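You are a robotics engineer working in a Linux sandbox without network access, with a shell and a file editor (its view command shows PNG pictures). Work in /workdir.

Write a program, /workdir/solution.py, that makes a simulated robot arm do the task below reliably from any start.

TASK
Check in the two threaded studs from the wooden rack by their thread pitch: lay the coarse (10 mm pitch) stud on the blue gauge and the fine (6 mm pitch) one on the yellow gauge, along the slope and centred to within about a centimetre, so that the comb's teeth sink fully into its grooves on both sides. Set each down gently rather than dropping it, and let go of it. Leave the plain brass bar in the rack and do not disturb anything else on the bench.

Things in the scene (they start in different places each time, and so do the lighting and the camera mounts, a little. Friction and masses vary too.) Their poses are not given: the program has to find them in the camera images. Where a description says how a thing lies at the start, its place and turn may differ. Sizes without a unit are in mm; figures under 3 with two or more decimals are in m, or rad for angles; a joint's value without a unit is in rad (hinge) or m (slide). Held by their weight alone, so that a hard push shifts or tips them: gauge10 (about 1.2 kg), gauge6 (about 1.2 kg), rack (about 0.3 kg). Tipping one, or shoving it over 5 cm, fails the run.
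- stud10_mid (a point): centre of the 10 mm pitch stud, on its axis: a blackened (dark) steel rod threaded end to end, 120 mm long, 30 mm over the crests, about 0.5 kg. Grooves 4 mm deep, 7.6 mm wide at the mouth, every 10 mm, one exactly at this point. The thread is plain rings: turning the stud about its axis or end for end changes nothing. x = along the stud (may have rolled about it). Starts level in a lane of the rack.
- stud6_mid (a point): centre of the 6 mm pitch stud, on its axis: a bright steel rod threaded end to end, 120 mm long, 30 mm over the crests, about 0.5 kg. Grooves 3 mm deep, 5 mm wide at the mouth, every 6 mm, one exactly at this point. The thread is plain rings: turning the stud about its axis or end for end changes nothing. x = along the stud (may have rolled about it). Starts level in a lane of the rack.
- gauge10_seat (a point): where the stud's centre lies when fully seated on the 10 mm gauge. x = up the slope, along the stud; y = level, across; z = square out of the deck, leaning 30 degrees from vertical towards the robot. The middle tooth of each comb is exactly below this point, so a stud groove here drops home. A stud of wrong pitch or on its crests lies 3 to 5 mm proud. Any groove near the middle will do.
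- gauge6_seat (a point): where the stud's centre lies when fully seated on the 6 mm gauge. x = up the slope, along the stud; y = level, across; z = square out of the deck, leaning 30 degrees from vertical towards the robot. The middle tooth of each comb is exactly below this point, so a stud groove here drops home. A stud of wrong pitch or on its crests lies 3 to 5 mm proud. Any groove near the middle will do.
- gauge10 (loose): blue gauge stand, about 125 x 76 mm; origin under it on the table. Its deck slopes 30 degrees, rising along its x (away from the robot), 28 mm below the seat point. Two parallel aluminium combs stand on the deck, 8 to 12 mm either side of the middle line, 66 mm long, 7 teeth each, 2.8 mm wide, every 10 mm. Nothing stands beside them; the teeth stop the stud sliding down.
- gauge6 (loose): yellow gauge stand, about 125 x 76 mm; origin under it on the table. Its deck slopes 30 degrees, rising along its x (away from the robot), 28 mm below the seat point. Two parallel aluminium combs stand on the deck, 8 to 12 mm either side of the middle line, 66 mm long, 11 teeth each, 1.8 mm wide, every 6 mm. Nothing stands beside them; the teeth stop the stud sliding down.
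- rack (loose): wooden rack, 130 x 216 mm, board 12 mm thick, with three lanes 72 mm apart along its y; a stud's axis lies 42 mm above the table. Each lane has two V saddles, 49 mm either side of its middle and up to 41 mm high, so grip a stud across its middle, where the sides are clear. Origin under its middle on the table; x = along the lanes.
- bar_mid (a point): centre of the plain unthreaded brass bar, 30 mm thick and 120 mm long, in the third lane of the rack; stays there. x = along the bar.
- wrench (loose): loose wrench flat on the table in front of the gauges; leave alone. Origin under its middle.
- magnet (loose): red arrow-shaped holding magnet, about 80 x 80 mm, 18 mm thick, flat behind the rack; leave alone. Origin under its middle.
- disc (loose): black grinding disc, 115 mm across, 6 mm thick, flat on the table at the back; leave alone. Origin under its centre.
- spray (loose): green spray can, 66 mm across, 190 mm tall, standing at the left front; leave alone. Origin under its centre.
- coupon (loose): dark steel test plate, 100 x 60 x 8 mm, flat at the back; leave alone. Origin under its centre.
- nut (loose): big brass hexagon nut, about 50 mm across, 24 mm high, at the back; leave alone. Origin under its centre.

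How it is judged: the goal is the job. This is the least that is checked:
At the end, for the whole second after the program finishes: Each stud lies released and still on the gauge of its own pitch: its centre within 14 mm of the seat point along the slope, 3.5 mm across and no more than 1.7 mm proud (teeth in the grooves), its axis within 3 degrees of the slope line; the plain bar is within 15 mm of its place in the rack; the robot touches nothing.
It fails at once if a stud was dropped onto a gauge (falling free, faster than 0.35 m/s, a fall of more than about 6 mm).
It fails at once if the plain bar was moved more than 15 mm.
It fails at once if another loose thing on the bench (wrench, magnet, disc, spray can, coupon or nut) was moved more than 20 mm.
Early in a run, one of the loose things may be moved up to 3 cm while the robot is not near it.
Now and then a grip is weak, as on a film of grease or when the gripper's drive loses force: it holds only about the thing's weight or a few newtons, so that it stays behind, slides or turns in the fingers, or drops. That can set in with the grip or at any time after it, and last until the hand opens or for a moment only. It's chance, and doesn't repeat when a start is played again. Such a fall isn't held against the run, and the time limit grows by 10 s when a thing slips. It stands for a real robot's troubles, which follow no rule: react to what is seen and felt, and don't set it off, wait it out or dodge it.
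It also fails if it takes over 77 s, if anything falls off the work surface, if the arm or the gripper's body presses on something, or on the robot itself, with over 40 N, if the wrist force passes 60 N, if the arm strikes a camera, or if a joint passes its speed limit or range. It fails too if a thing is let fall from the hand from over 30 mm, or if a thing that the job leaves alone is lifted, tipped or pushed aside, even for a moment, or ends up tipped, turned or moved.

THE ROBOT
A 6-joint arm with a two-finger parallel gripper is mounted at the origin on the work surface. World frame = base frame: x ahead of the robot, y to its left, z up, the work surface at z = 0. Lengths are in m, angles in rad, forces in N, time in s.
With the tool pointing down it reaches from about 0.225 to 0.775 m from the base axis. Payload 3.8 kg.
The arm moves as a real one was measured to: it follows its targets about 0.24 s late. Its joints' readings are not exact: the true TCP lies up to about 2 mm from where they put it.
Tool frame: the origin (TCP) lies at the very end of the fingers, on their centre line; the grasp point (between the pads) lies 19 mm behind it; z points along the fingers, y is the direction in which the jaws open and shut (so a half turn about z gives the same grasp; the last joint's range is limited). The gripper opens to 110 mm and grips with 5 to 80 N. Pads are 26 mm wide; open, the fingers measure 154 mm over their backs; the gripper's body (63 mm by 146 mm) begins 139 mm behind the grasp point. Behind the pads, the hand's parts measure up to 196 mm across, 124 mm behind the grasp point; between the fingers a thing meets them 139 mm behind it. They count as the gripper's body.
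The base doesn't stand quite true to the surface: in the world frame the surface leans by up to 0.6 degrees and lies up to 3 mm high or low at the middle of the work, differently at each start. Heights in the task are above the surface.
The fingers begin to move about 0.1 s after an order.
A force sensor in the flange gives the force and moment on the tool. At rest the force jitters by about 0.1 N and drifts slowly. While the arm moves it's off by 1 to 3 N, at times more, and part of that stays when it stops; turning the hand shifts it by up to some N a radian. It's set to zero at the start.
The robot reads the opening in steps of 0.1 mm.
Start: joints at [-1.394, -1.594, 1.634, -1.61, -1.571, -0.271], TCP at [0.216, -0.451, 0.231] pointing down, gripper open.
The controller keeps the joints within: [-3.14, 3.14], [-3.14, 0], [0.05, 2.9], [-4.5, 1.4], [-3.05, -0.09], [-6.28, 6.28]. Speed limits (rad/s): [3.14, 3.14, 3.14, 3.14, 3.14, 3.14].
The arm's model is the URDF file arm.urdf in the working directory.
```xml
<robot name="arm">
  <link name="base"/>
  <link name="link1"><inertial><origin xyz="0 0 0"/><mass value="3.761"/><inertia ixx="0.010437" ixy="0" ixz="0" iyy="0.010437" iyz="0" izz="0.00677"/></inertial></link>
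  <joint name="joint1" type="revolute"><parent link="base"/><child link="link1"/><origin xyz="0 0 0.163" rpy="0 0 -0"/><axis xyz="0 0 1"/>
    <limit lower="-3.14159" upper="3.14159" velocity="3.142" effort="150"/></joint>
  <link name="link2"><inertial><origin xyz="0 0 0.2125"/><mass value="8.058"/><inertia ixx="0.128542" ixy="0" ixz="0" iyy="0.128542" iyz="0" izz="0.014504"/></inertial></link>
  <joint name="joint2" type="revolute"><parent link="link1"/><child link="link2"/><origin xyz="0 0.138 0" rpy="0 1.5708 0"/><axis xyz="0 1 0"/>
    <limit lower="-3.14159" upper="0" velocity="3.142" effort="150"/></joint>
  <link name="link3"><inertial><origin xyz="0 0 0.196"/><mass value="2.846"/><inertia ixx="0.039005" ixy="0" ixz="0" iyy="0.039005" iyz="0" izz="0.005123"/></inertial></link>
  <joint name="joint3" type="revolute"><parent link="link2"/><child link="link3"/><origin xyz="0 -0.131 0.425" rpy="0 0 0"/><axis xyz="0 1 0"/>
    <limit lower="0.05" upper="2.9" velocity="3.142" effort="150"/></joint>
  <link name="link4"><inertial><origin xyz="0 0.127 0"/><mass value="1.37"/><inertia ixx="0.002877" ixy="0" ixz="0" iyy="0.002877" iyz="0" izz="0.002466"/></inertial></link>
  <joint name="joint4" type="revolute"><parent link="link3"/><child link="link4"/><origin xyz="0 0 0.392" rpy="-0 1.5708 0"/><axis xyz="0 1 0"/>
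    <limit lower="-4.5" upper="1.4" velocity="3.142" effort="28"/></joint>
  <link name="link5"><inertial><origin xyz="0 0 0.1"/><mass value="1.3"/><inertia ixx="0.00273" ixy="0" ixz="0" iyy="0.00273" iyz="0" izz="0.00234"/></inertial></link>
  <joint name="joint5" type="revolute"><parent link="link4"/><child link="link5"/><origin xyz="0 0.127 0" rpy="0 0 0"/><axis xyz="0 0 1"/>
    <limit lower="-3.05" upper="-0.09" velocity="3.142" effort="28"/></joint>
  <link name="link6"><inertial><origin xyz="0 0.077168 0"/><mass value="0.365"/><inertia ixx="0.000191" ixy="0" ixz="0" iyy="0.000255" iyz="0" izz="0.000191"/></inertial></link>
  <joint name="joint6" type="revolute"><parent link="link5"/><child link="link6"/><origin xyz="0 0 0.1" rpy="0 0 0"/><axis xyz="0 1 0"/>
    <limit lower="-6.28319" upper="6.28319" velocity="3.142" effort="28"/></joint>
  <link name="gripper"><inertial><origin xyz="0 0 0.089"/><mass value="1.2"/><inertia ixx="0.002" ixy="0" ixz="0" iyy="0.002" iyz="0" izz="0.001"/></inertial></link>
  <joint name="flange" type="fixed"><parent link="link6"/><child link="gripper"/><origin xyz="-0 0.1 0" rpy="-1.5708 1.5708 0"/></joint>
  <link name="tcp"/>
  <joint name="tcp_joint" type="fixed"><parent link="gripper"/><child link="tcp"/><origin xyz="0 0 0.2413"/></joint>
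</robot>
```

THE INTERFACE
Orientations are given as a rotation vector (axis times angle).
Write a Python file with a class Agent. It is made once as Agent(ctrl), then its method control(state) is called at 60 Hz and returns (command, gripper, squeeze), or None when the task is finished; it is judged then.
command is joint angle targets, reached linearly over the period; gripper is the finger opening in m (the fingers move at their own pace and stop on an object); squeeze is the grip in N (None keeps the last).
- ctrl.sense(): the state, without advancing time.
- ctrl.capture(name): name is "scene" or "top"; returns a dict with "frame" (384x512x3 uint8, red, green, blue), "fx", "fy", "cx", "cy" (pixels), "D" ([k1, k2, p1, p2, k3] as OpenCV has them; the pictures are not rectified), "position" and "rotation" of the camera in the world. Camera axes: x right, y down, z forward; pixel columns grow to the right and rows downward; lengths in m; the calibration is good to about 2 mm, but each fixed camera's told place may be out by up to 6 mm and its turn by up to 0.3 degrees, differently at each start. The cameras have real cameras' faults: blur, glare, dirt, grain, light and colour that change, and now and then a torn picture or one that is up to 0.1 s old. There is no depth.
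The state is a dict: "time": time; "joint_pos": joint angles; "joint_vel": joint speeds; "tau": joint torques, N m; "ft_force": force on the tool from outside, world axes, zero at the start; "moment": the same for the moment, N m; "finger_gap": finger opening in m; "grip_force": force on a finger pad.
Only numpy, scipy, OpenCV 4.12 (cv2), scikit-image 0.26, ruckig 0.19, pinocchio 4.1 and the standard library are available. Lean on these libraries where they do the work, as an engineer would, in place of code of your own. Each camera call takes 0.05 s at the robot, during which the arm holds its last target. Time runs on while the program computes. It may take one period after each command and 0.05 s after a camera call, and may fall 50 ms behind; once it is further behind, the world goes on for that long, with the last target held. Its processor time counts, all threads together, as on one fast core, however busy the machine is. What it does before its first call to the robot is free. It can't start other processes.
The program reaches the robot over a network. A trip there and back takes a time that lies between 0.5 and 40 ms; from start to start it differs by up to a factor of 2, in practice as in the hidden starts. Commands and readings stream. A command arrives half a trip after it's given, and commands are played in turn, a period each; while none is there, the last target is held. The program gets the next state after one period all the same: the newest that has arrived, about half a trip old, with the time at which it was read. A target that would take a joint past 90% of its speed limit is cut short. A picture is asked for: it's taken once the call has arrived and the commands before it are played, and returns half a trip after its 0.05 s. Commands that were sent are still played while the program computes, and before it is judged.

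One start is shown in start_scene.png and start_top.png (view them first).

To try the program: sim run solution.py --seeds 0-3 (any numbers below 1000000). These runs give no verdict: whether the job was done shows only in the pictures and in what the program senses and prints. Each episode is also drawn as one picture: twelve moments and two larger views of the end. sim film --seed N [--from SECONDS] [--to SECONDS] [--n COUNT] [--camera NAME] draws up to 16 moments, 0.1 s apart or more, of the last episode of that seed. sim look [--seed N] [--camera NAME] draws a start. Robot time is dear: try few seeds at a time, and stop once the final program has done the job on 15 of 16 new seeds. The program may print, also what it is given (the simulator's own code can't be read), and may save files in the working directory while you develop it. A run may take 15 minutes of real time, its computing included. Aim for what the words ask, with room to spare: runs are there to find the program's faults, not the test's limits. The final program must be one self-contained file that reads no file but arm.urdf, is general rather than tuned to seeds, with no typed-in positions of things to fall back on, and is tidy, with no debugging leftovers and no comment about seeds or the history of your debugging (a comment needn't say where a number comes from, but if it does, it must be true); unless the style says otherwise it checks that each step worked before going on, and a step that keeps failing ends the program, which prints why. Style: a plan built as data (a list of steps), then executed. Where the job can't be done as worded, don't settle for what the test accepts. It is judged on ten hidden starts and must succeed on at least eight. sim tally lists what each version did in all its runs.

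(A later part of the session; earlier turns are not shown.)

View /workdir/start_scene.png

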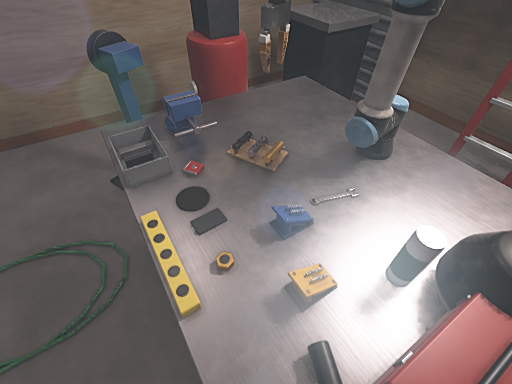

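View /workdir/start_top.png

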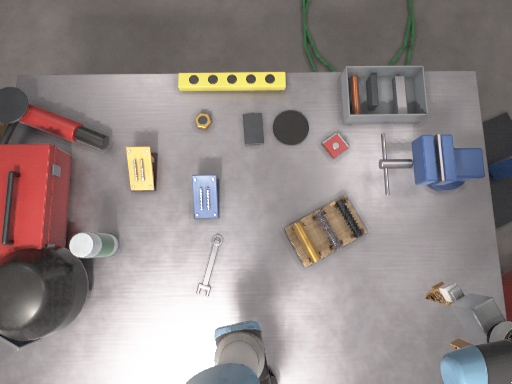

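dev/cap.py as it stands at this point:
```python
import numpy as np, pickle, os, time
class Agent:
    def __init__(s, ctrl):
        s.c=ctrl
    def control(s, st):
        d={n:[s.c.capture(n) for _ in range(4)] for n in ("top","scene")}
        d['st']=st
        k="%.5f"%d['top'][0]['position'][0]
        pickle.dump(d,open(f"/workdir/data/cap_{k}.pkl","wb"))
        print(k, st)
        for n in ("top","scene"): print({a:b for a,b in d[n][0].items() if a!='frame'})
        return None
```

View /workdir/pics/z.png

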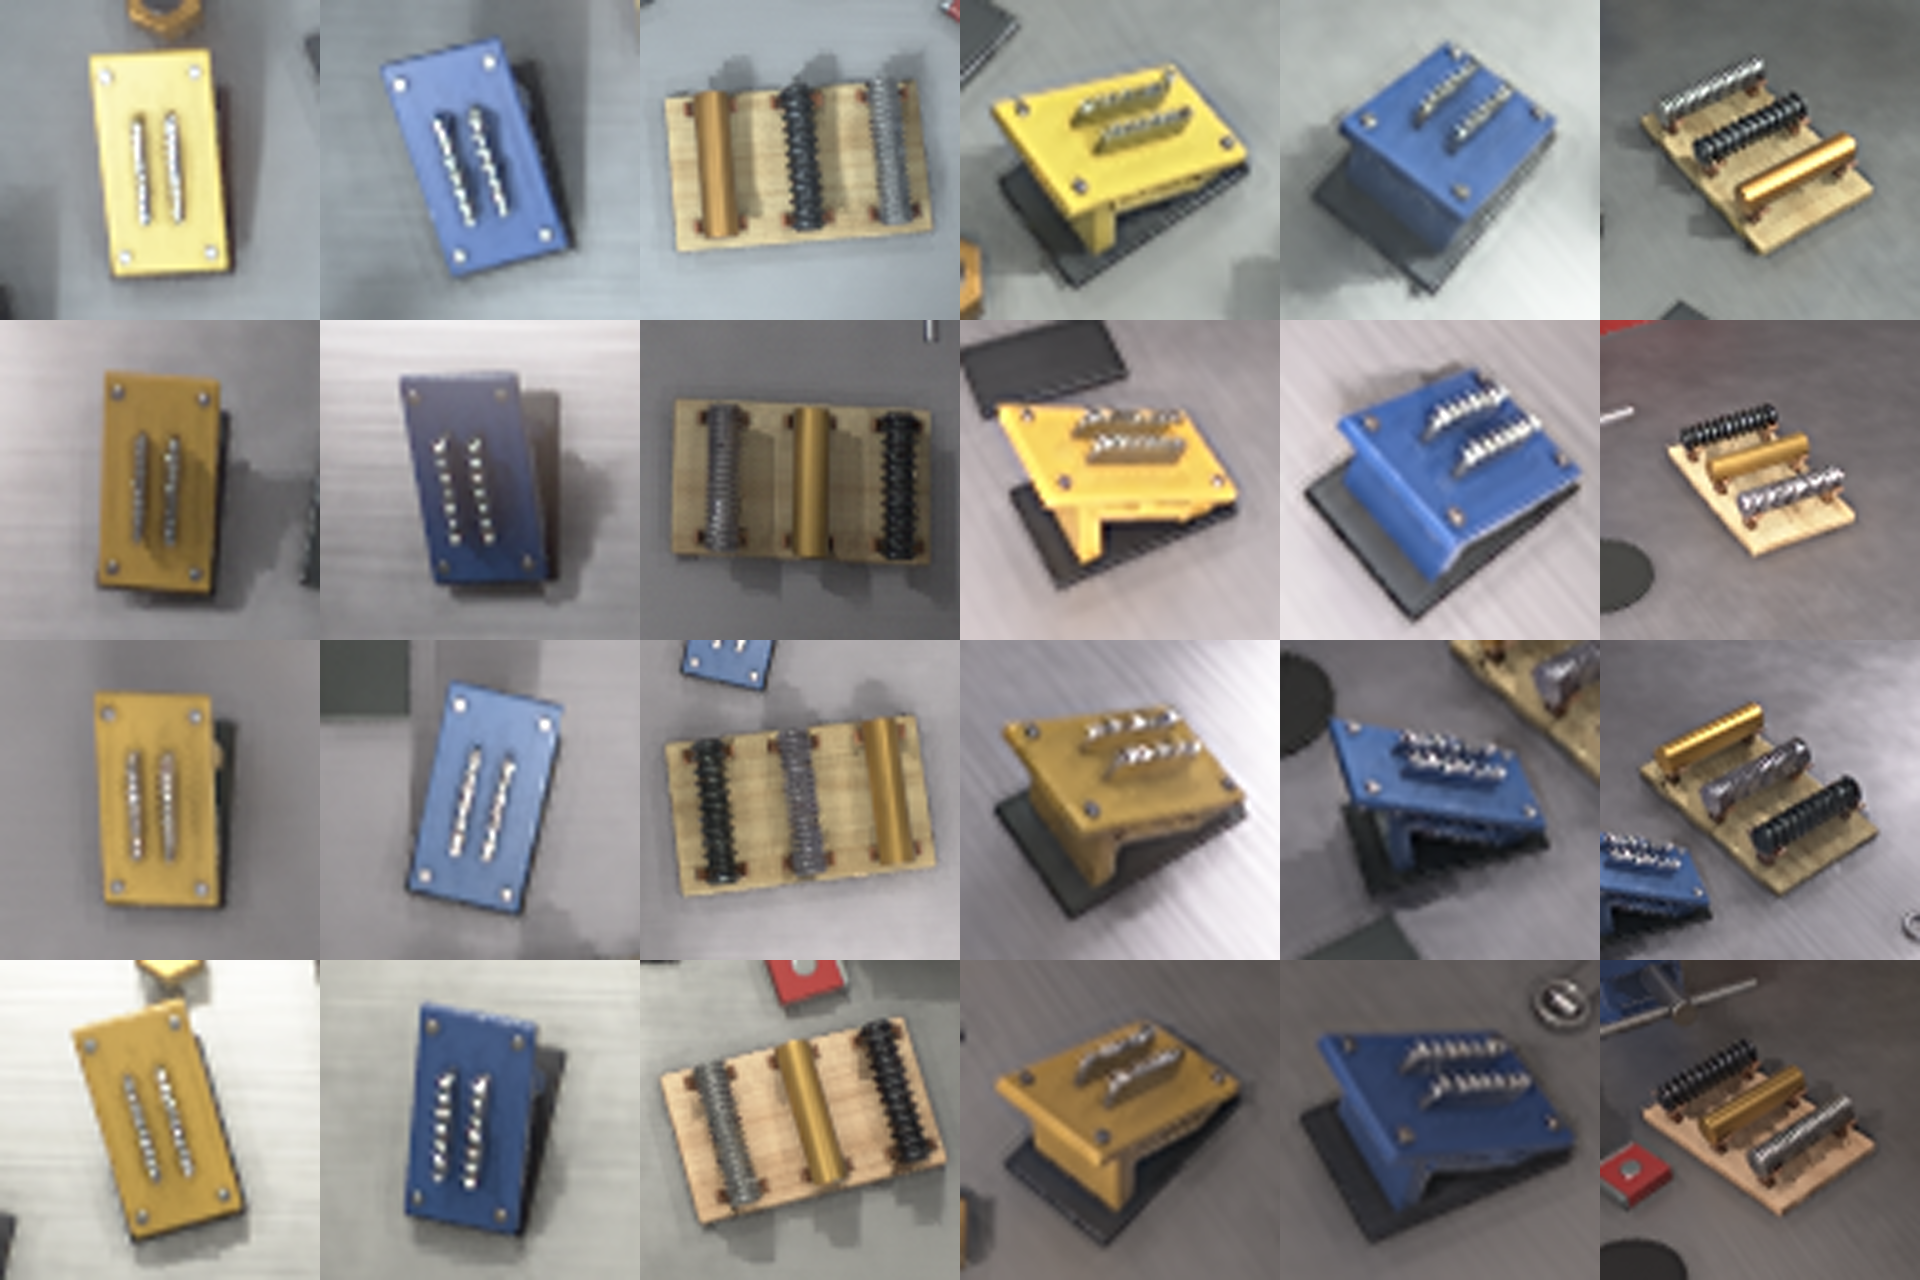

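```bash
cd /workdir; cat > dev/vis0.py <<'E'
import numpy as np, cv2, pickle, itertools
from scipy.spatial.transform import Rotation as Rot
from scipy.optimize import least_squares
class View:
    def __init__(s, shots):
        c=shots[0]
        s.img=np.median([x['frame'] for x in shots],0).astype(np.float32)
        s.K=np.array([[c['fx'],0,c['cx']],[0,c['fy'],c['cy']],[0,0,1]]); s.D=np.array(c['D'])
        s.R=Rot.from_rotvec(c['rotation']).as_matrix(); s.p=np.array(c['position'])
        g=np.array([[x,y,0] for x in np.linspace(.25,.7,20) for y in np.linspace(-.4,.4,30)])
        uv=s.project(g).round().astype(int); uv=uv[(uv>=0).all(1)&(uv<[512,384]).all(1)]
        col=s.img[uv[:,1],uv[:,0]]; col=col[col.max(1)<240]
        s.img/=np.median(col/col.mean(1,keepdims=True),0)
        r,g,b=s.img.transpose(2,0,1)
        s.feat=np.dstack([(r+g)/2-b,r-g,0.3*(r+g+b)/3])
    def project(s,P):
        c=(P-s.p)@s.R; n=c[...,:2]/c[...,2:]; r2=(n**2).sum(-1,keepdims=True)
        return n*(1+s.D[0]*r2+s.D[1]*r2**2)*s.K[[0,1],[0,1]]+s.K[:2,2]
    def ground(s,uv,z):
        n=cv2.undistortPoints(np.array(uv,float).reshape(-1,1,2),s.K,s.D).reshape(-1,2)
        d=np.c_[n,np.ones(len(n))]@s.R.T
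        return s.p+d*((z-s.p[2])/d[:,2:])
def box(x,y,z): return np.array(list(itertools.product(x,y,z)),float)
def cover(uv,pix,blur=0.45):
    h=uv[cv2.convexHull(uv.astype(np.float32),returnPoints=False)[:,0]]
    e=np.roll(h,-1,0)-h; n=np.c_[e[:,1],-e[:,0]]/np.linalg.norm(e,axis=1)[:,None]
    d=(n@pix.T-(n*h).sum(1)[:,None]).max(0)
    return .5-.5*np.tanh(d/(2*blur))
RY=Rot.from_euler('y',-30,degrees=True).as_matrix()
def gauge_parts(sh):
    h,x0,x1,w,t,sx0,sx1,sy,ch,b0,b1,bw,bt,l0,l1,lw=sh
    D=lambda P:P@RY.T+[0,0,h]
    a=np.arange(8)*np.pi/4; ring=np.c_[4*np.cos(a),4*np.sin(a),a*0+1]
    L=[[box([b0,b1],[-bw,bw],[0,bt])],
       [box([l0,l1],[-lw,lw],[bt,h+l0*.577-5])],
       [D(box([x0,x1],[-w,w],[-t,0]))],[D(box([x0,x1],[-w,w],[0]))],
       [D(ring+[x,y,0]) for x in (sx0,sx1) for y in(-sy,sy)],
       [D(box([-33,33],[8*k,12*k],[0,ch])) for k in(-1,1)]]
    return [[p/1000 for p in l] for l in L]
def place(L,x,y,yaw,z=0):
    R=Rot.from_euler('z',yaw).as_matrix()
    return [[p@R.T+[x,y,z] for p in l] for l in L]
def window(v,L,m=4):
    uv=v.project(np.vstack([p for l in L for p in l])); M=np.zeros((384,512),np.uint8)
    cv2.fillConvexPoly(M,cv2.convexHull(uv.round().astype(np.int32)),1)
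    M=cv2.dilate(M,np.ones((2*m+1,)*2)); r,c=np.nonzero(M)
    return np.c_[c,r].astype(float),v.feat[r,c]
def resid(v,L,win):
    pix,f=win; free=np.ones(len(pix)); cols=[]
    for l in L[::-1]:
        a=np.minimum(1,sum(cover(v.project(p),pix) for p in l)); cols.append(a*free); free=free*(1-a)
    q=(pix-pix.mean(0))/20
    A=np.c_[np.array(cols).T,free,free[:,None]*q]
    c=np.linalg.solve(A.T@A+1e-3*np.eye(A.shape[1]),A.T@f)
    return (A@c-f).ravel()/f.std(0).max(),c
def find(v,sign):
    m=(sign*v.feat[...,0]/(v.img.mean(2)+20)>.2).astype(np.uint8)
    m=cv2.morphologyEx(m,cv2.MORPH_OPEN,np.ones((2,2)))
    best=None
    for c in cv2.findContours(m,cv2.RETR_EXTERNAL,cv2.CHAIN_APPROX_NONE)[0]:
        if len(c)<40: continue
        P=v.ground(c[:,0],.045)[:,:2]; (x,y),(a,b),an=cv2.minAreaRect((P*1000).astype(np.float32))
        if a<b:a,b,an=b,a,an+90
        e=abs(a-120)+abs(b-72)
        if best is None or e<best[0]: best=(e,x/1000,y/1000,np.radians((an+90)%180-90))
    return np.array(best[1:])
if __name__=="__main__":
    sh=np.array([45,-65,65,36,8,-55,55,26,19,-60,60,38,6,30,40,30.])
    items=[]
    for i in range(8):
        d=pickle.load(open(f"data/s{i}.pkl","rb")); V=[View(d[n]) for n in("top","scene")]
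        for sg in(1,-1):
            p=find(V[0],sg)
            for v in V:
                for k in range(2):
                    w=window(v,place(gauge_parts(sh),*p))
                    p=least_squares(lambda p:resid(v,place(gauge_parts(sh),*p),w)[0],p,x_scale=[.001,.001,.02],max_nfev=15).x
                items.append([v,p.copy(),w])
    for it in range(10):
        H=np.eye(16)*.02;g=np.zeros(16);tot=0;st=[]
        for I in items:
            v,p,w=I; w=I[2]=window(v,place(gauge_parts(sh),*p))
            f=lambda z:resid(v,place(gauge_parts(z[:16]),*(z[16:]*[.001,.001,.02])),w)[0]
            z=np.r_[sh,p/[.001,.001,.02]]; r=f(z); J=np.array([(f(z+e*.05)-r)/.05 for e in np.eye(19)]).T
            A,B=J[:,:16],J[:,16:]; Bp=np.linalg.pinv(B); A2=A-B@(Bp@A)
            H+=A2.T@A2; g+=A2.T@r; tot+=r@r; st.append((Bp@A,Bp@r))
        H[0,0]+=0; d=-np.linalg.solve(H,g); sh=sh+d
        for I,(a,b) in zip(items,st): I[1]=I[1]-(b+a@d)*[.001,.001,.02]
        print(round(tot),sh.round(1))
    for a,b in zip(items[::2],items[1::2]): print((a[1]*[1000,1000,57.3]).round(1),((b[1]-a[1])*[1000,1000,57.3]).round(1))
    T=[]
    for v,p,w in items[4:28]:
        c=w[0].mean(0).astype(int)-32; im=cv2.resize(np.clip(v.img[c[1]:c[1]+64,c[0]:c[0]+64],0,255).astype(np.uint8),(320,320),interpolation=cv2.INTER_CUBIC)
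        for l in place(gauge_parts(sh),*p):
            for P in l: cv2.polylines(im,[cv2.convexHull(((v.project(P)-c+.5)*5-.5).round().astype(np.int32))],True,(255,0,0),1)
        T.append(im)
    cv2.imwrite("pics/z.png",np.vstack([np.hstack(T[i*6:i*6+6]) for i in range(4)])[:,:,::-1])
E
export OMP_NUM_THREADS=1 OPENBLAS_NUM_THREADS=1; time python3 dev/vis0.py
```

View /workdir/pics/z.png

```text
22307 [ 49.4 -65.8  63.6  34.   10.1 -56.8  54.9  26.   22.6 -59.2  61.   36.8
   8.8  28.9  41.2  30.3]
20293 [ 51.5 -66.2  63.3  33.4  10.6 -57.3  55.   26.   22.5 -58.2  61.5  36.9
   9.8  28.7  41.7  31. ]
20019 [ 52.4 -66.2  63.3  33.3  10.5 -57.5  55.1  26.   22.3 -57.4  61.4  36.8
  10.6  28.8  41.9  31.5]
19968 [ 52.9 -66.2  63.3  33.3  10.5 -57.6  55.1  25.9  22.2 -56.8  61.3  36.7
  11.4  28.8  42.1  31.8]
19890 [ 53.2 -66.2  63.3  33.2  10.4 -57.6  55.1  25.9  22.1 -56.4  61.2  36.7
  12.1  29.   42.2  32.1]
19816 [ 53.3 -66.1  63.3  33.2  10.3 -57.6  55.1  26.   22.1 -56.1  61.2  36.7
  12.5  29.1  42.4  32.5]
19737 [ 53.3 -66.1  63.3  33.2  10.3 -57.6  55.2  26.   22.  -55.9  61.3  36.7
  12.8  29.3  42.6  32.8]
19707 [ 53.3 -66.1  63.3  33.2  10.3 -57.6  55.2  26.   22.  -55.7  61.3  36.7
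  13.2  29.4  42.7  33.2]
19636 [ 53.4 -66.1  63.3  33.2  10.3 -57.6  55.2  26.   22.  -55.5  61.3  36.7
  13.6  29.5  42.8  33.5]
19620 [ 53.6 -66.   63.3  33.2  10.3 -57.6  55.2  26.   21.9 -55.3  61.2  36.7
  14.2  29.6  43.   33.7]
[583.2 402.   14. ] [-8.3 -6.1  0.1]
[  49.2 -557.1  -82.8] [ 2.1 -4.9 16.6]
[682.2 184.4   4.2] [ 9.1 -2.8  0.2]
[547.7 303.5  15.3] [ 9.7 -4.5 -0. ]
[563.3 201.7  -7. ] [-6.8  2.2 -0.4]
[522.9  39.7 -14.2] [-4.9  4.6  0.2]
[665.2  62.7  -3.6] [ 2.2  7.5 -1.2]
[  38.4 -553.5  -84.8] [-25.9  -7.8  86. ]
[609.6 211.3  -3.4] [ 1.6 -3.9  0.4]
[656.1 -37.  -14.6] [ 3.9 -8.1  1. ]
[633.1  57.9  -7.5] [ 3.  -0.4 -0.4]
[654.2 181.1  -7.6] [ 1.  -2.3 -0.1]
[ 382.2 -333.7  -21.9] [10.9 31.   9.5]
[ 647.4 -530.8   16.9] [-10.3 -62.5  -3.5]
[662.5 122.   17.2] [-7.2  1.1 -1. ]
[  78.4 -560.9  -71.7] [  5.5  28.9 -22.9]

real	0m13.837s
user	0m13.222s
sys	0m0.296s
```

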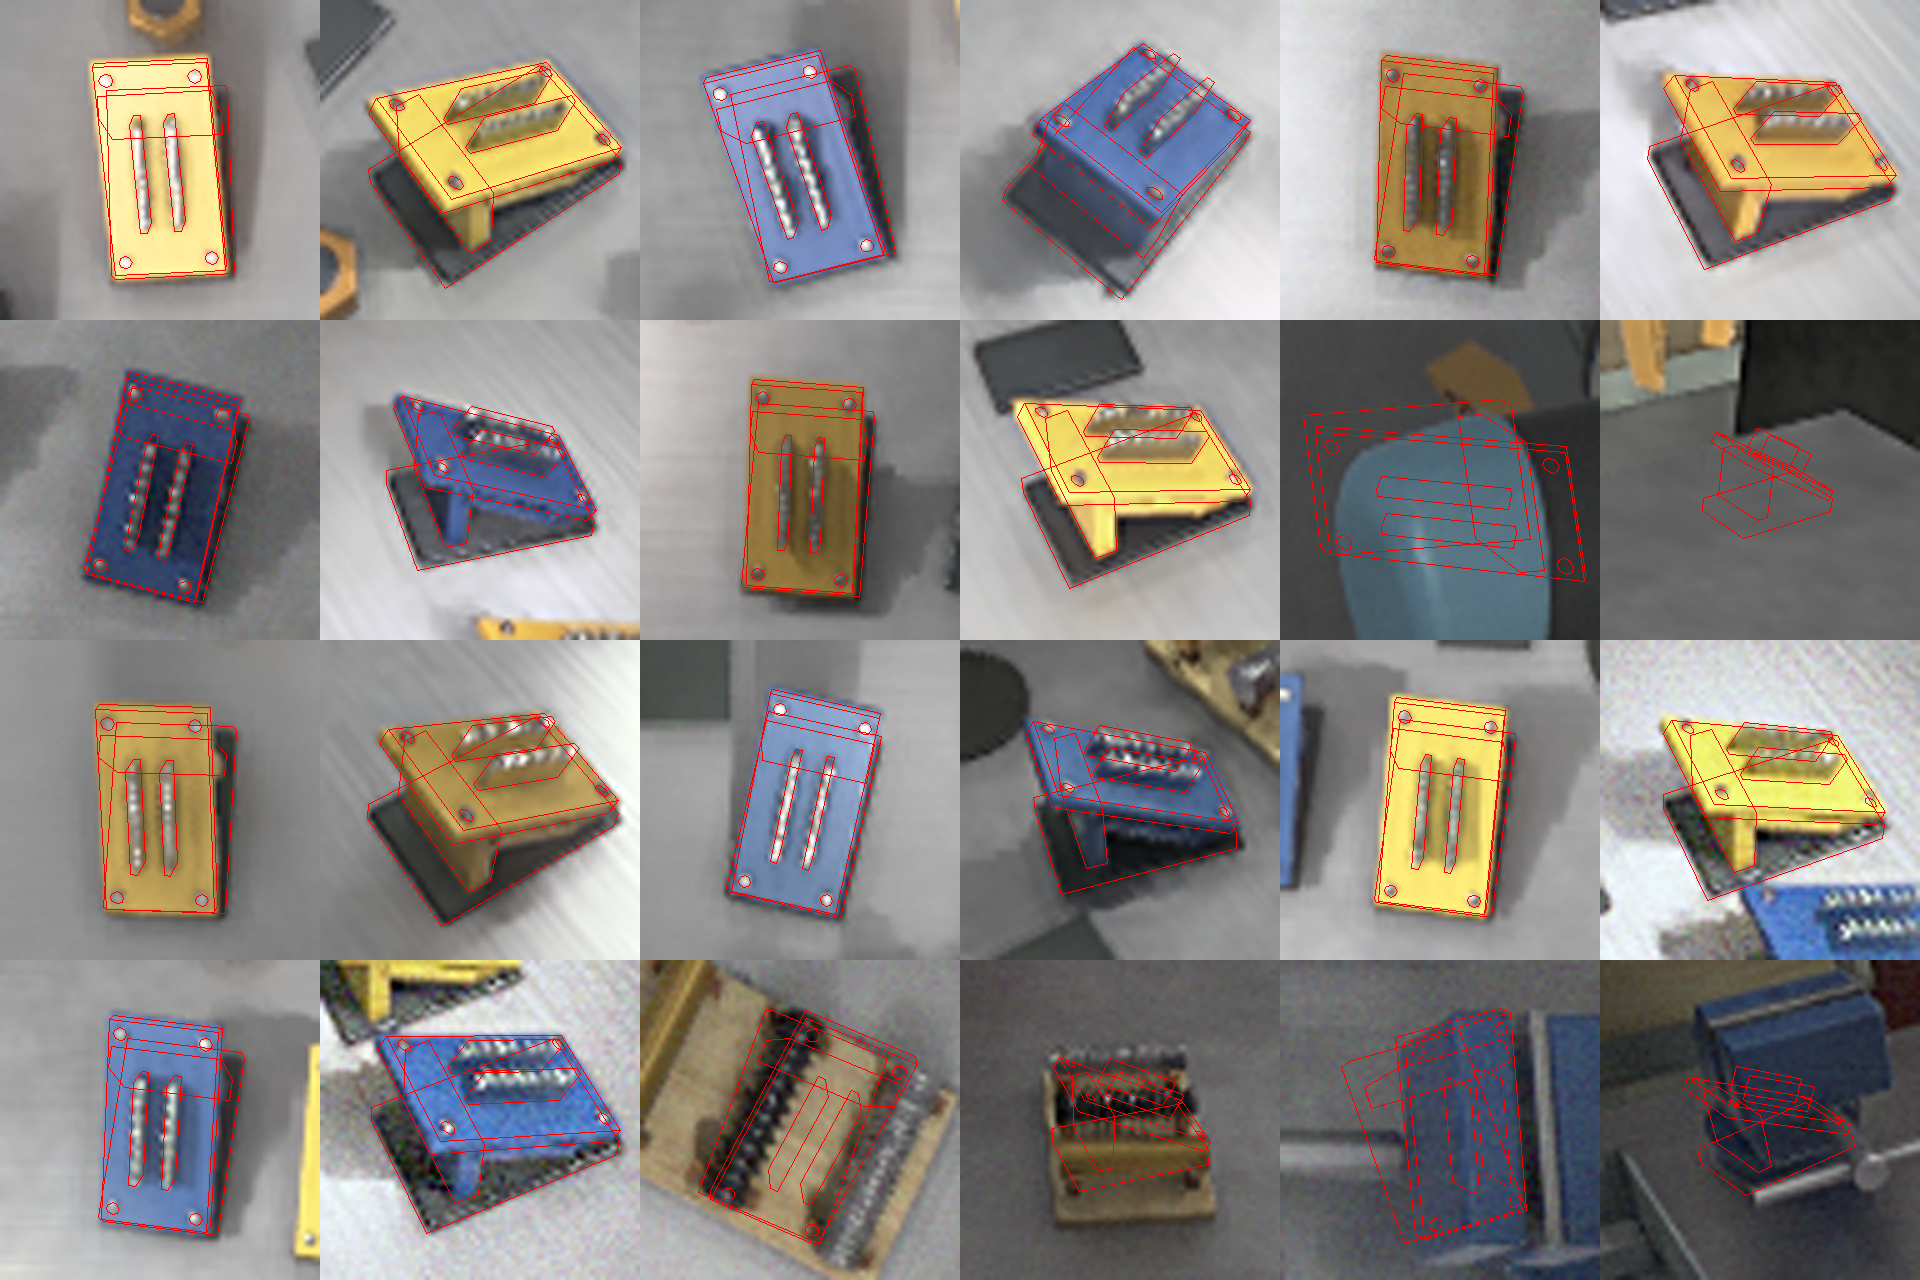

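```bash
cd /workdir; sim look --seed 8 --camera top; ls -R pics | head -30
```

```text
picture: /workdir/pics/look_1.png
pics:
all_scene.png
all_top.png
look_1.png
z.png
```

```bash
cd /workdir; for s in $(seq 9 55); do sim look --seed $s --camera top >/dev/null; done; python3 -c "
import cv2,numpy as np
I=[cv2.imread(f'pics/look_{i}.png') for i in range(1,49)];print(I[0].shape)
I=[cv2.putText(cv2.resize(x,(512,384))[70:310,70:400].copy(),str(i+8),(5,20),0,.6,(0,255,0),2) for i,x in enumerate(I)]
cv2.imwrite('pics/z.png',np.vstack([np.hstack(I[i*6:i*6+6]) for i in range(8)]))"
```

View /workdir/pics/z.png

```text
(384, 512, 3)
```

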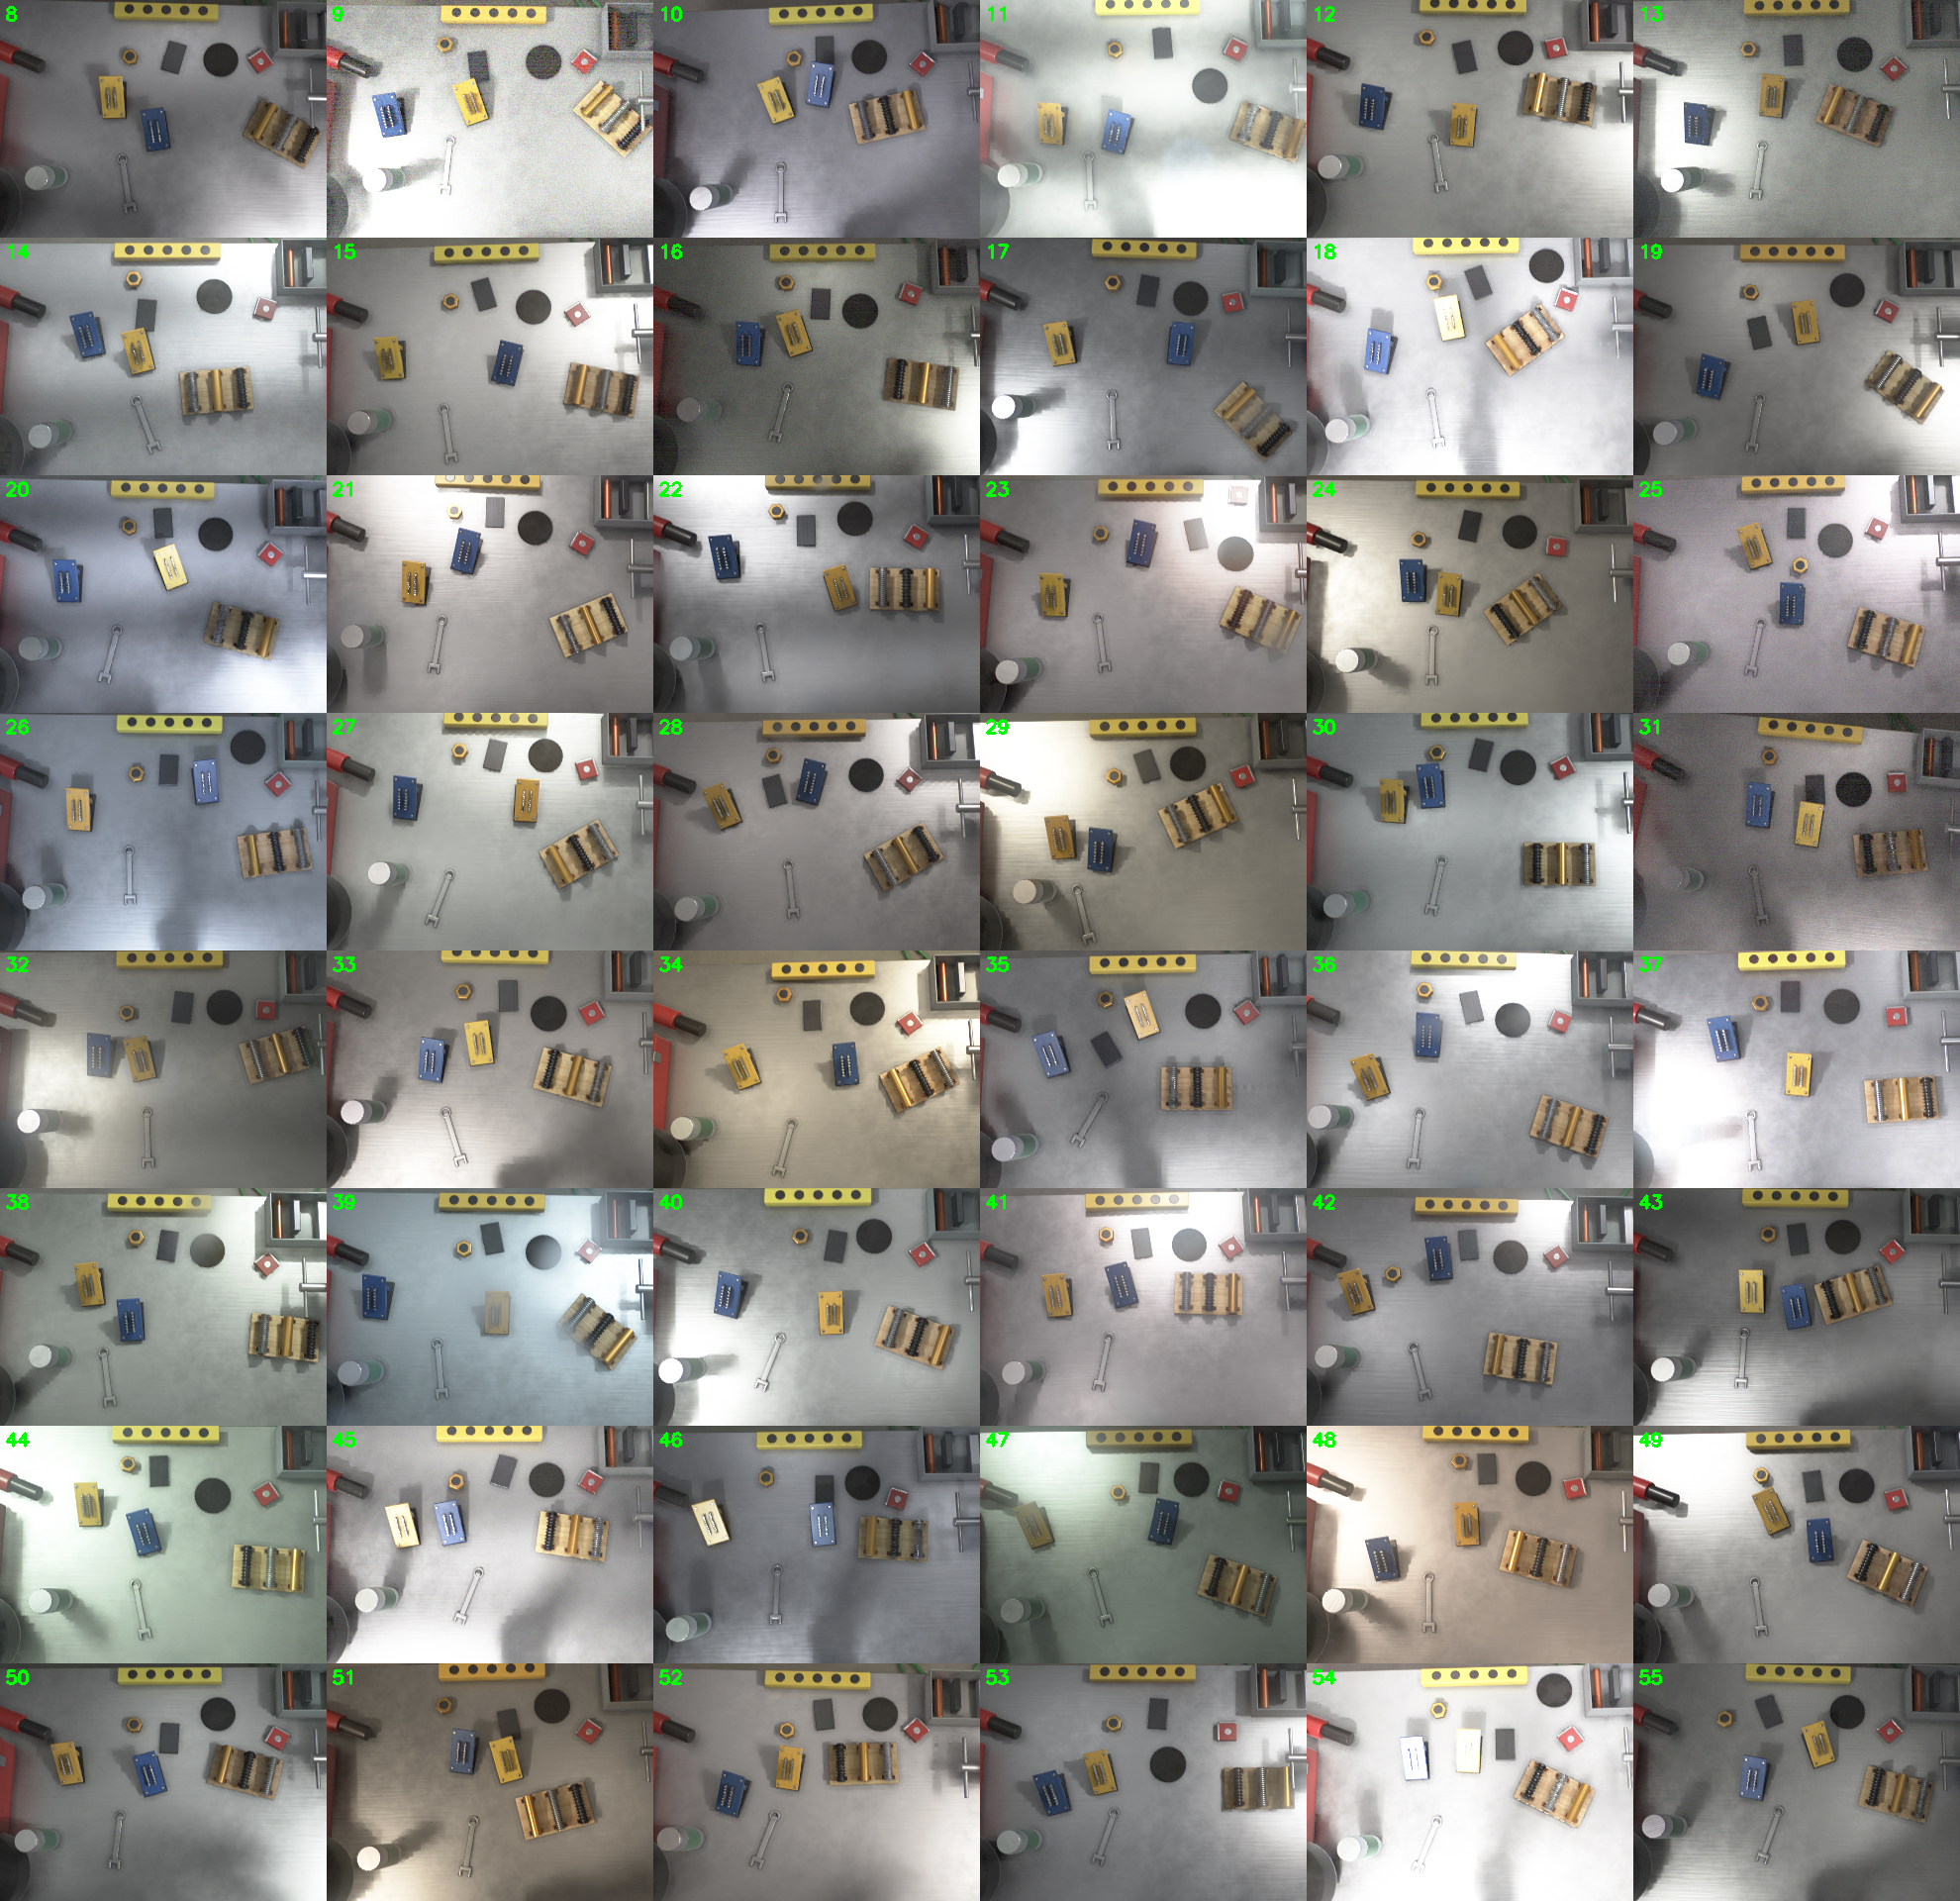

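```bash
cd /workdir; rm pics/look_*; sed -i '/print/d' dev/cap.py; for s in 9 11 13 16 18 29 31 32 39 43 46 48 53 54; do sim run dev/cap.py --seeds $s >/dev/null; mv data/cap_*.pkl data/s$s.pkl; done
python3 -c "
import pickle,cv2,numpy as np
R=[]
for s in (54,53,29,9):
    d=pickle.load(open(f'data/s{s}.pkl','rb')); R.append(np.hstack([cv2.resize(np.median([c['frame'] for c in d[n]],0).astype(np.uint8)[70:330,60:470],None,fx=2,fy=2,interpolation=2) for n in ('top','scene')]))
cv2.imwrite('pics/z.png',np.vstack(R)[:,:,::-1])"
```

View /workdir/pics/z.png

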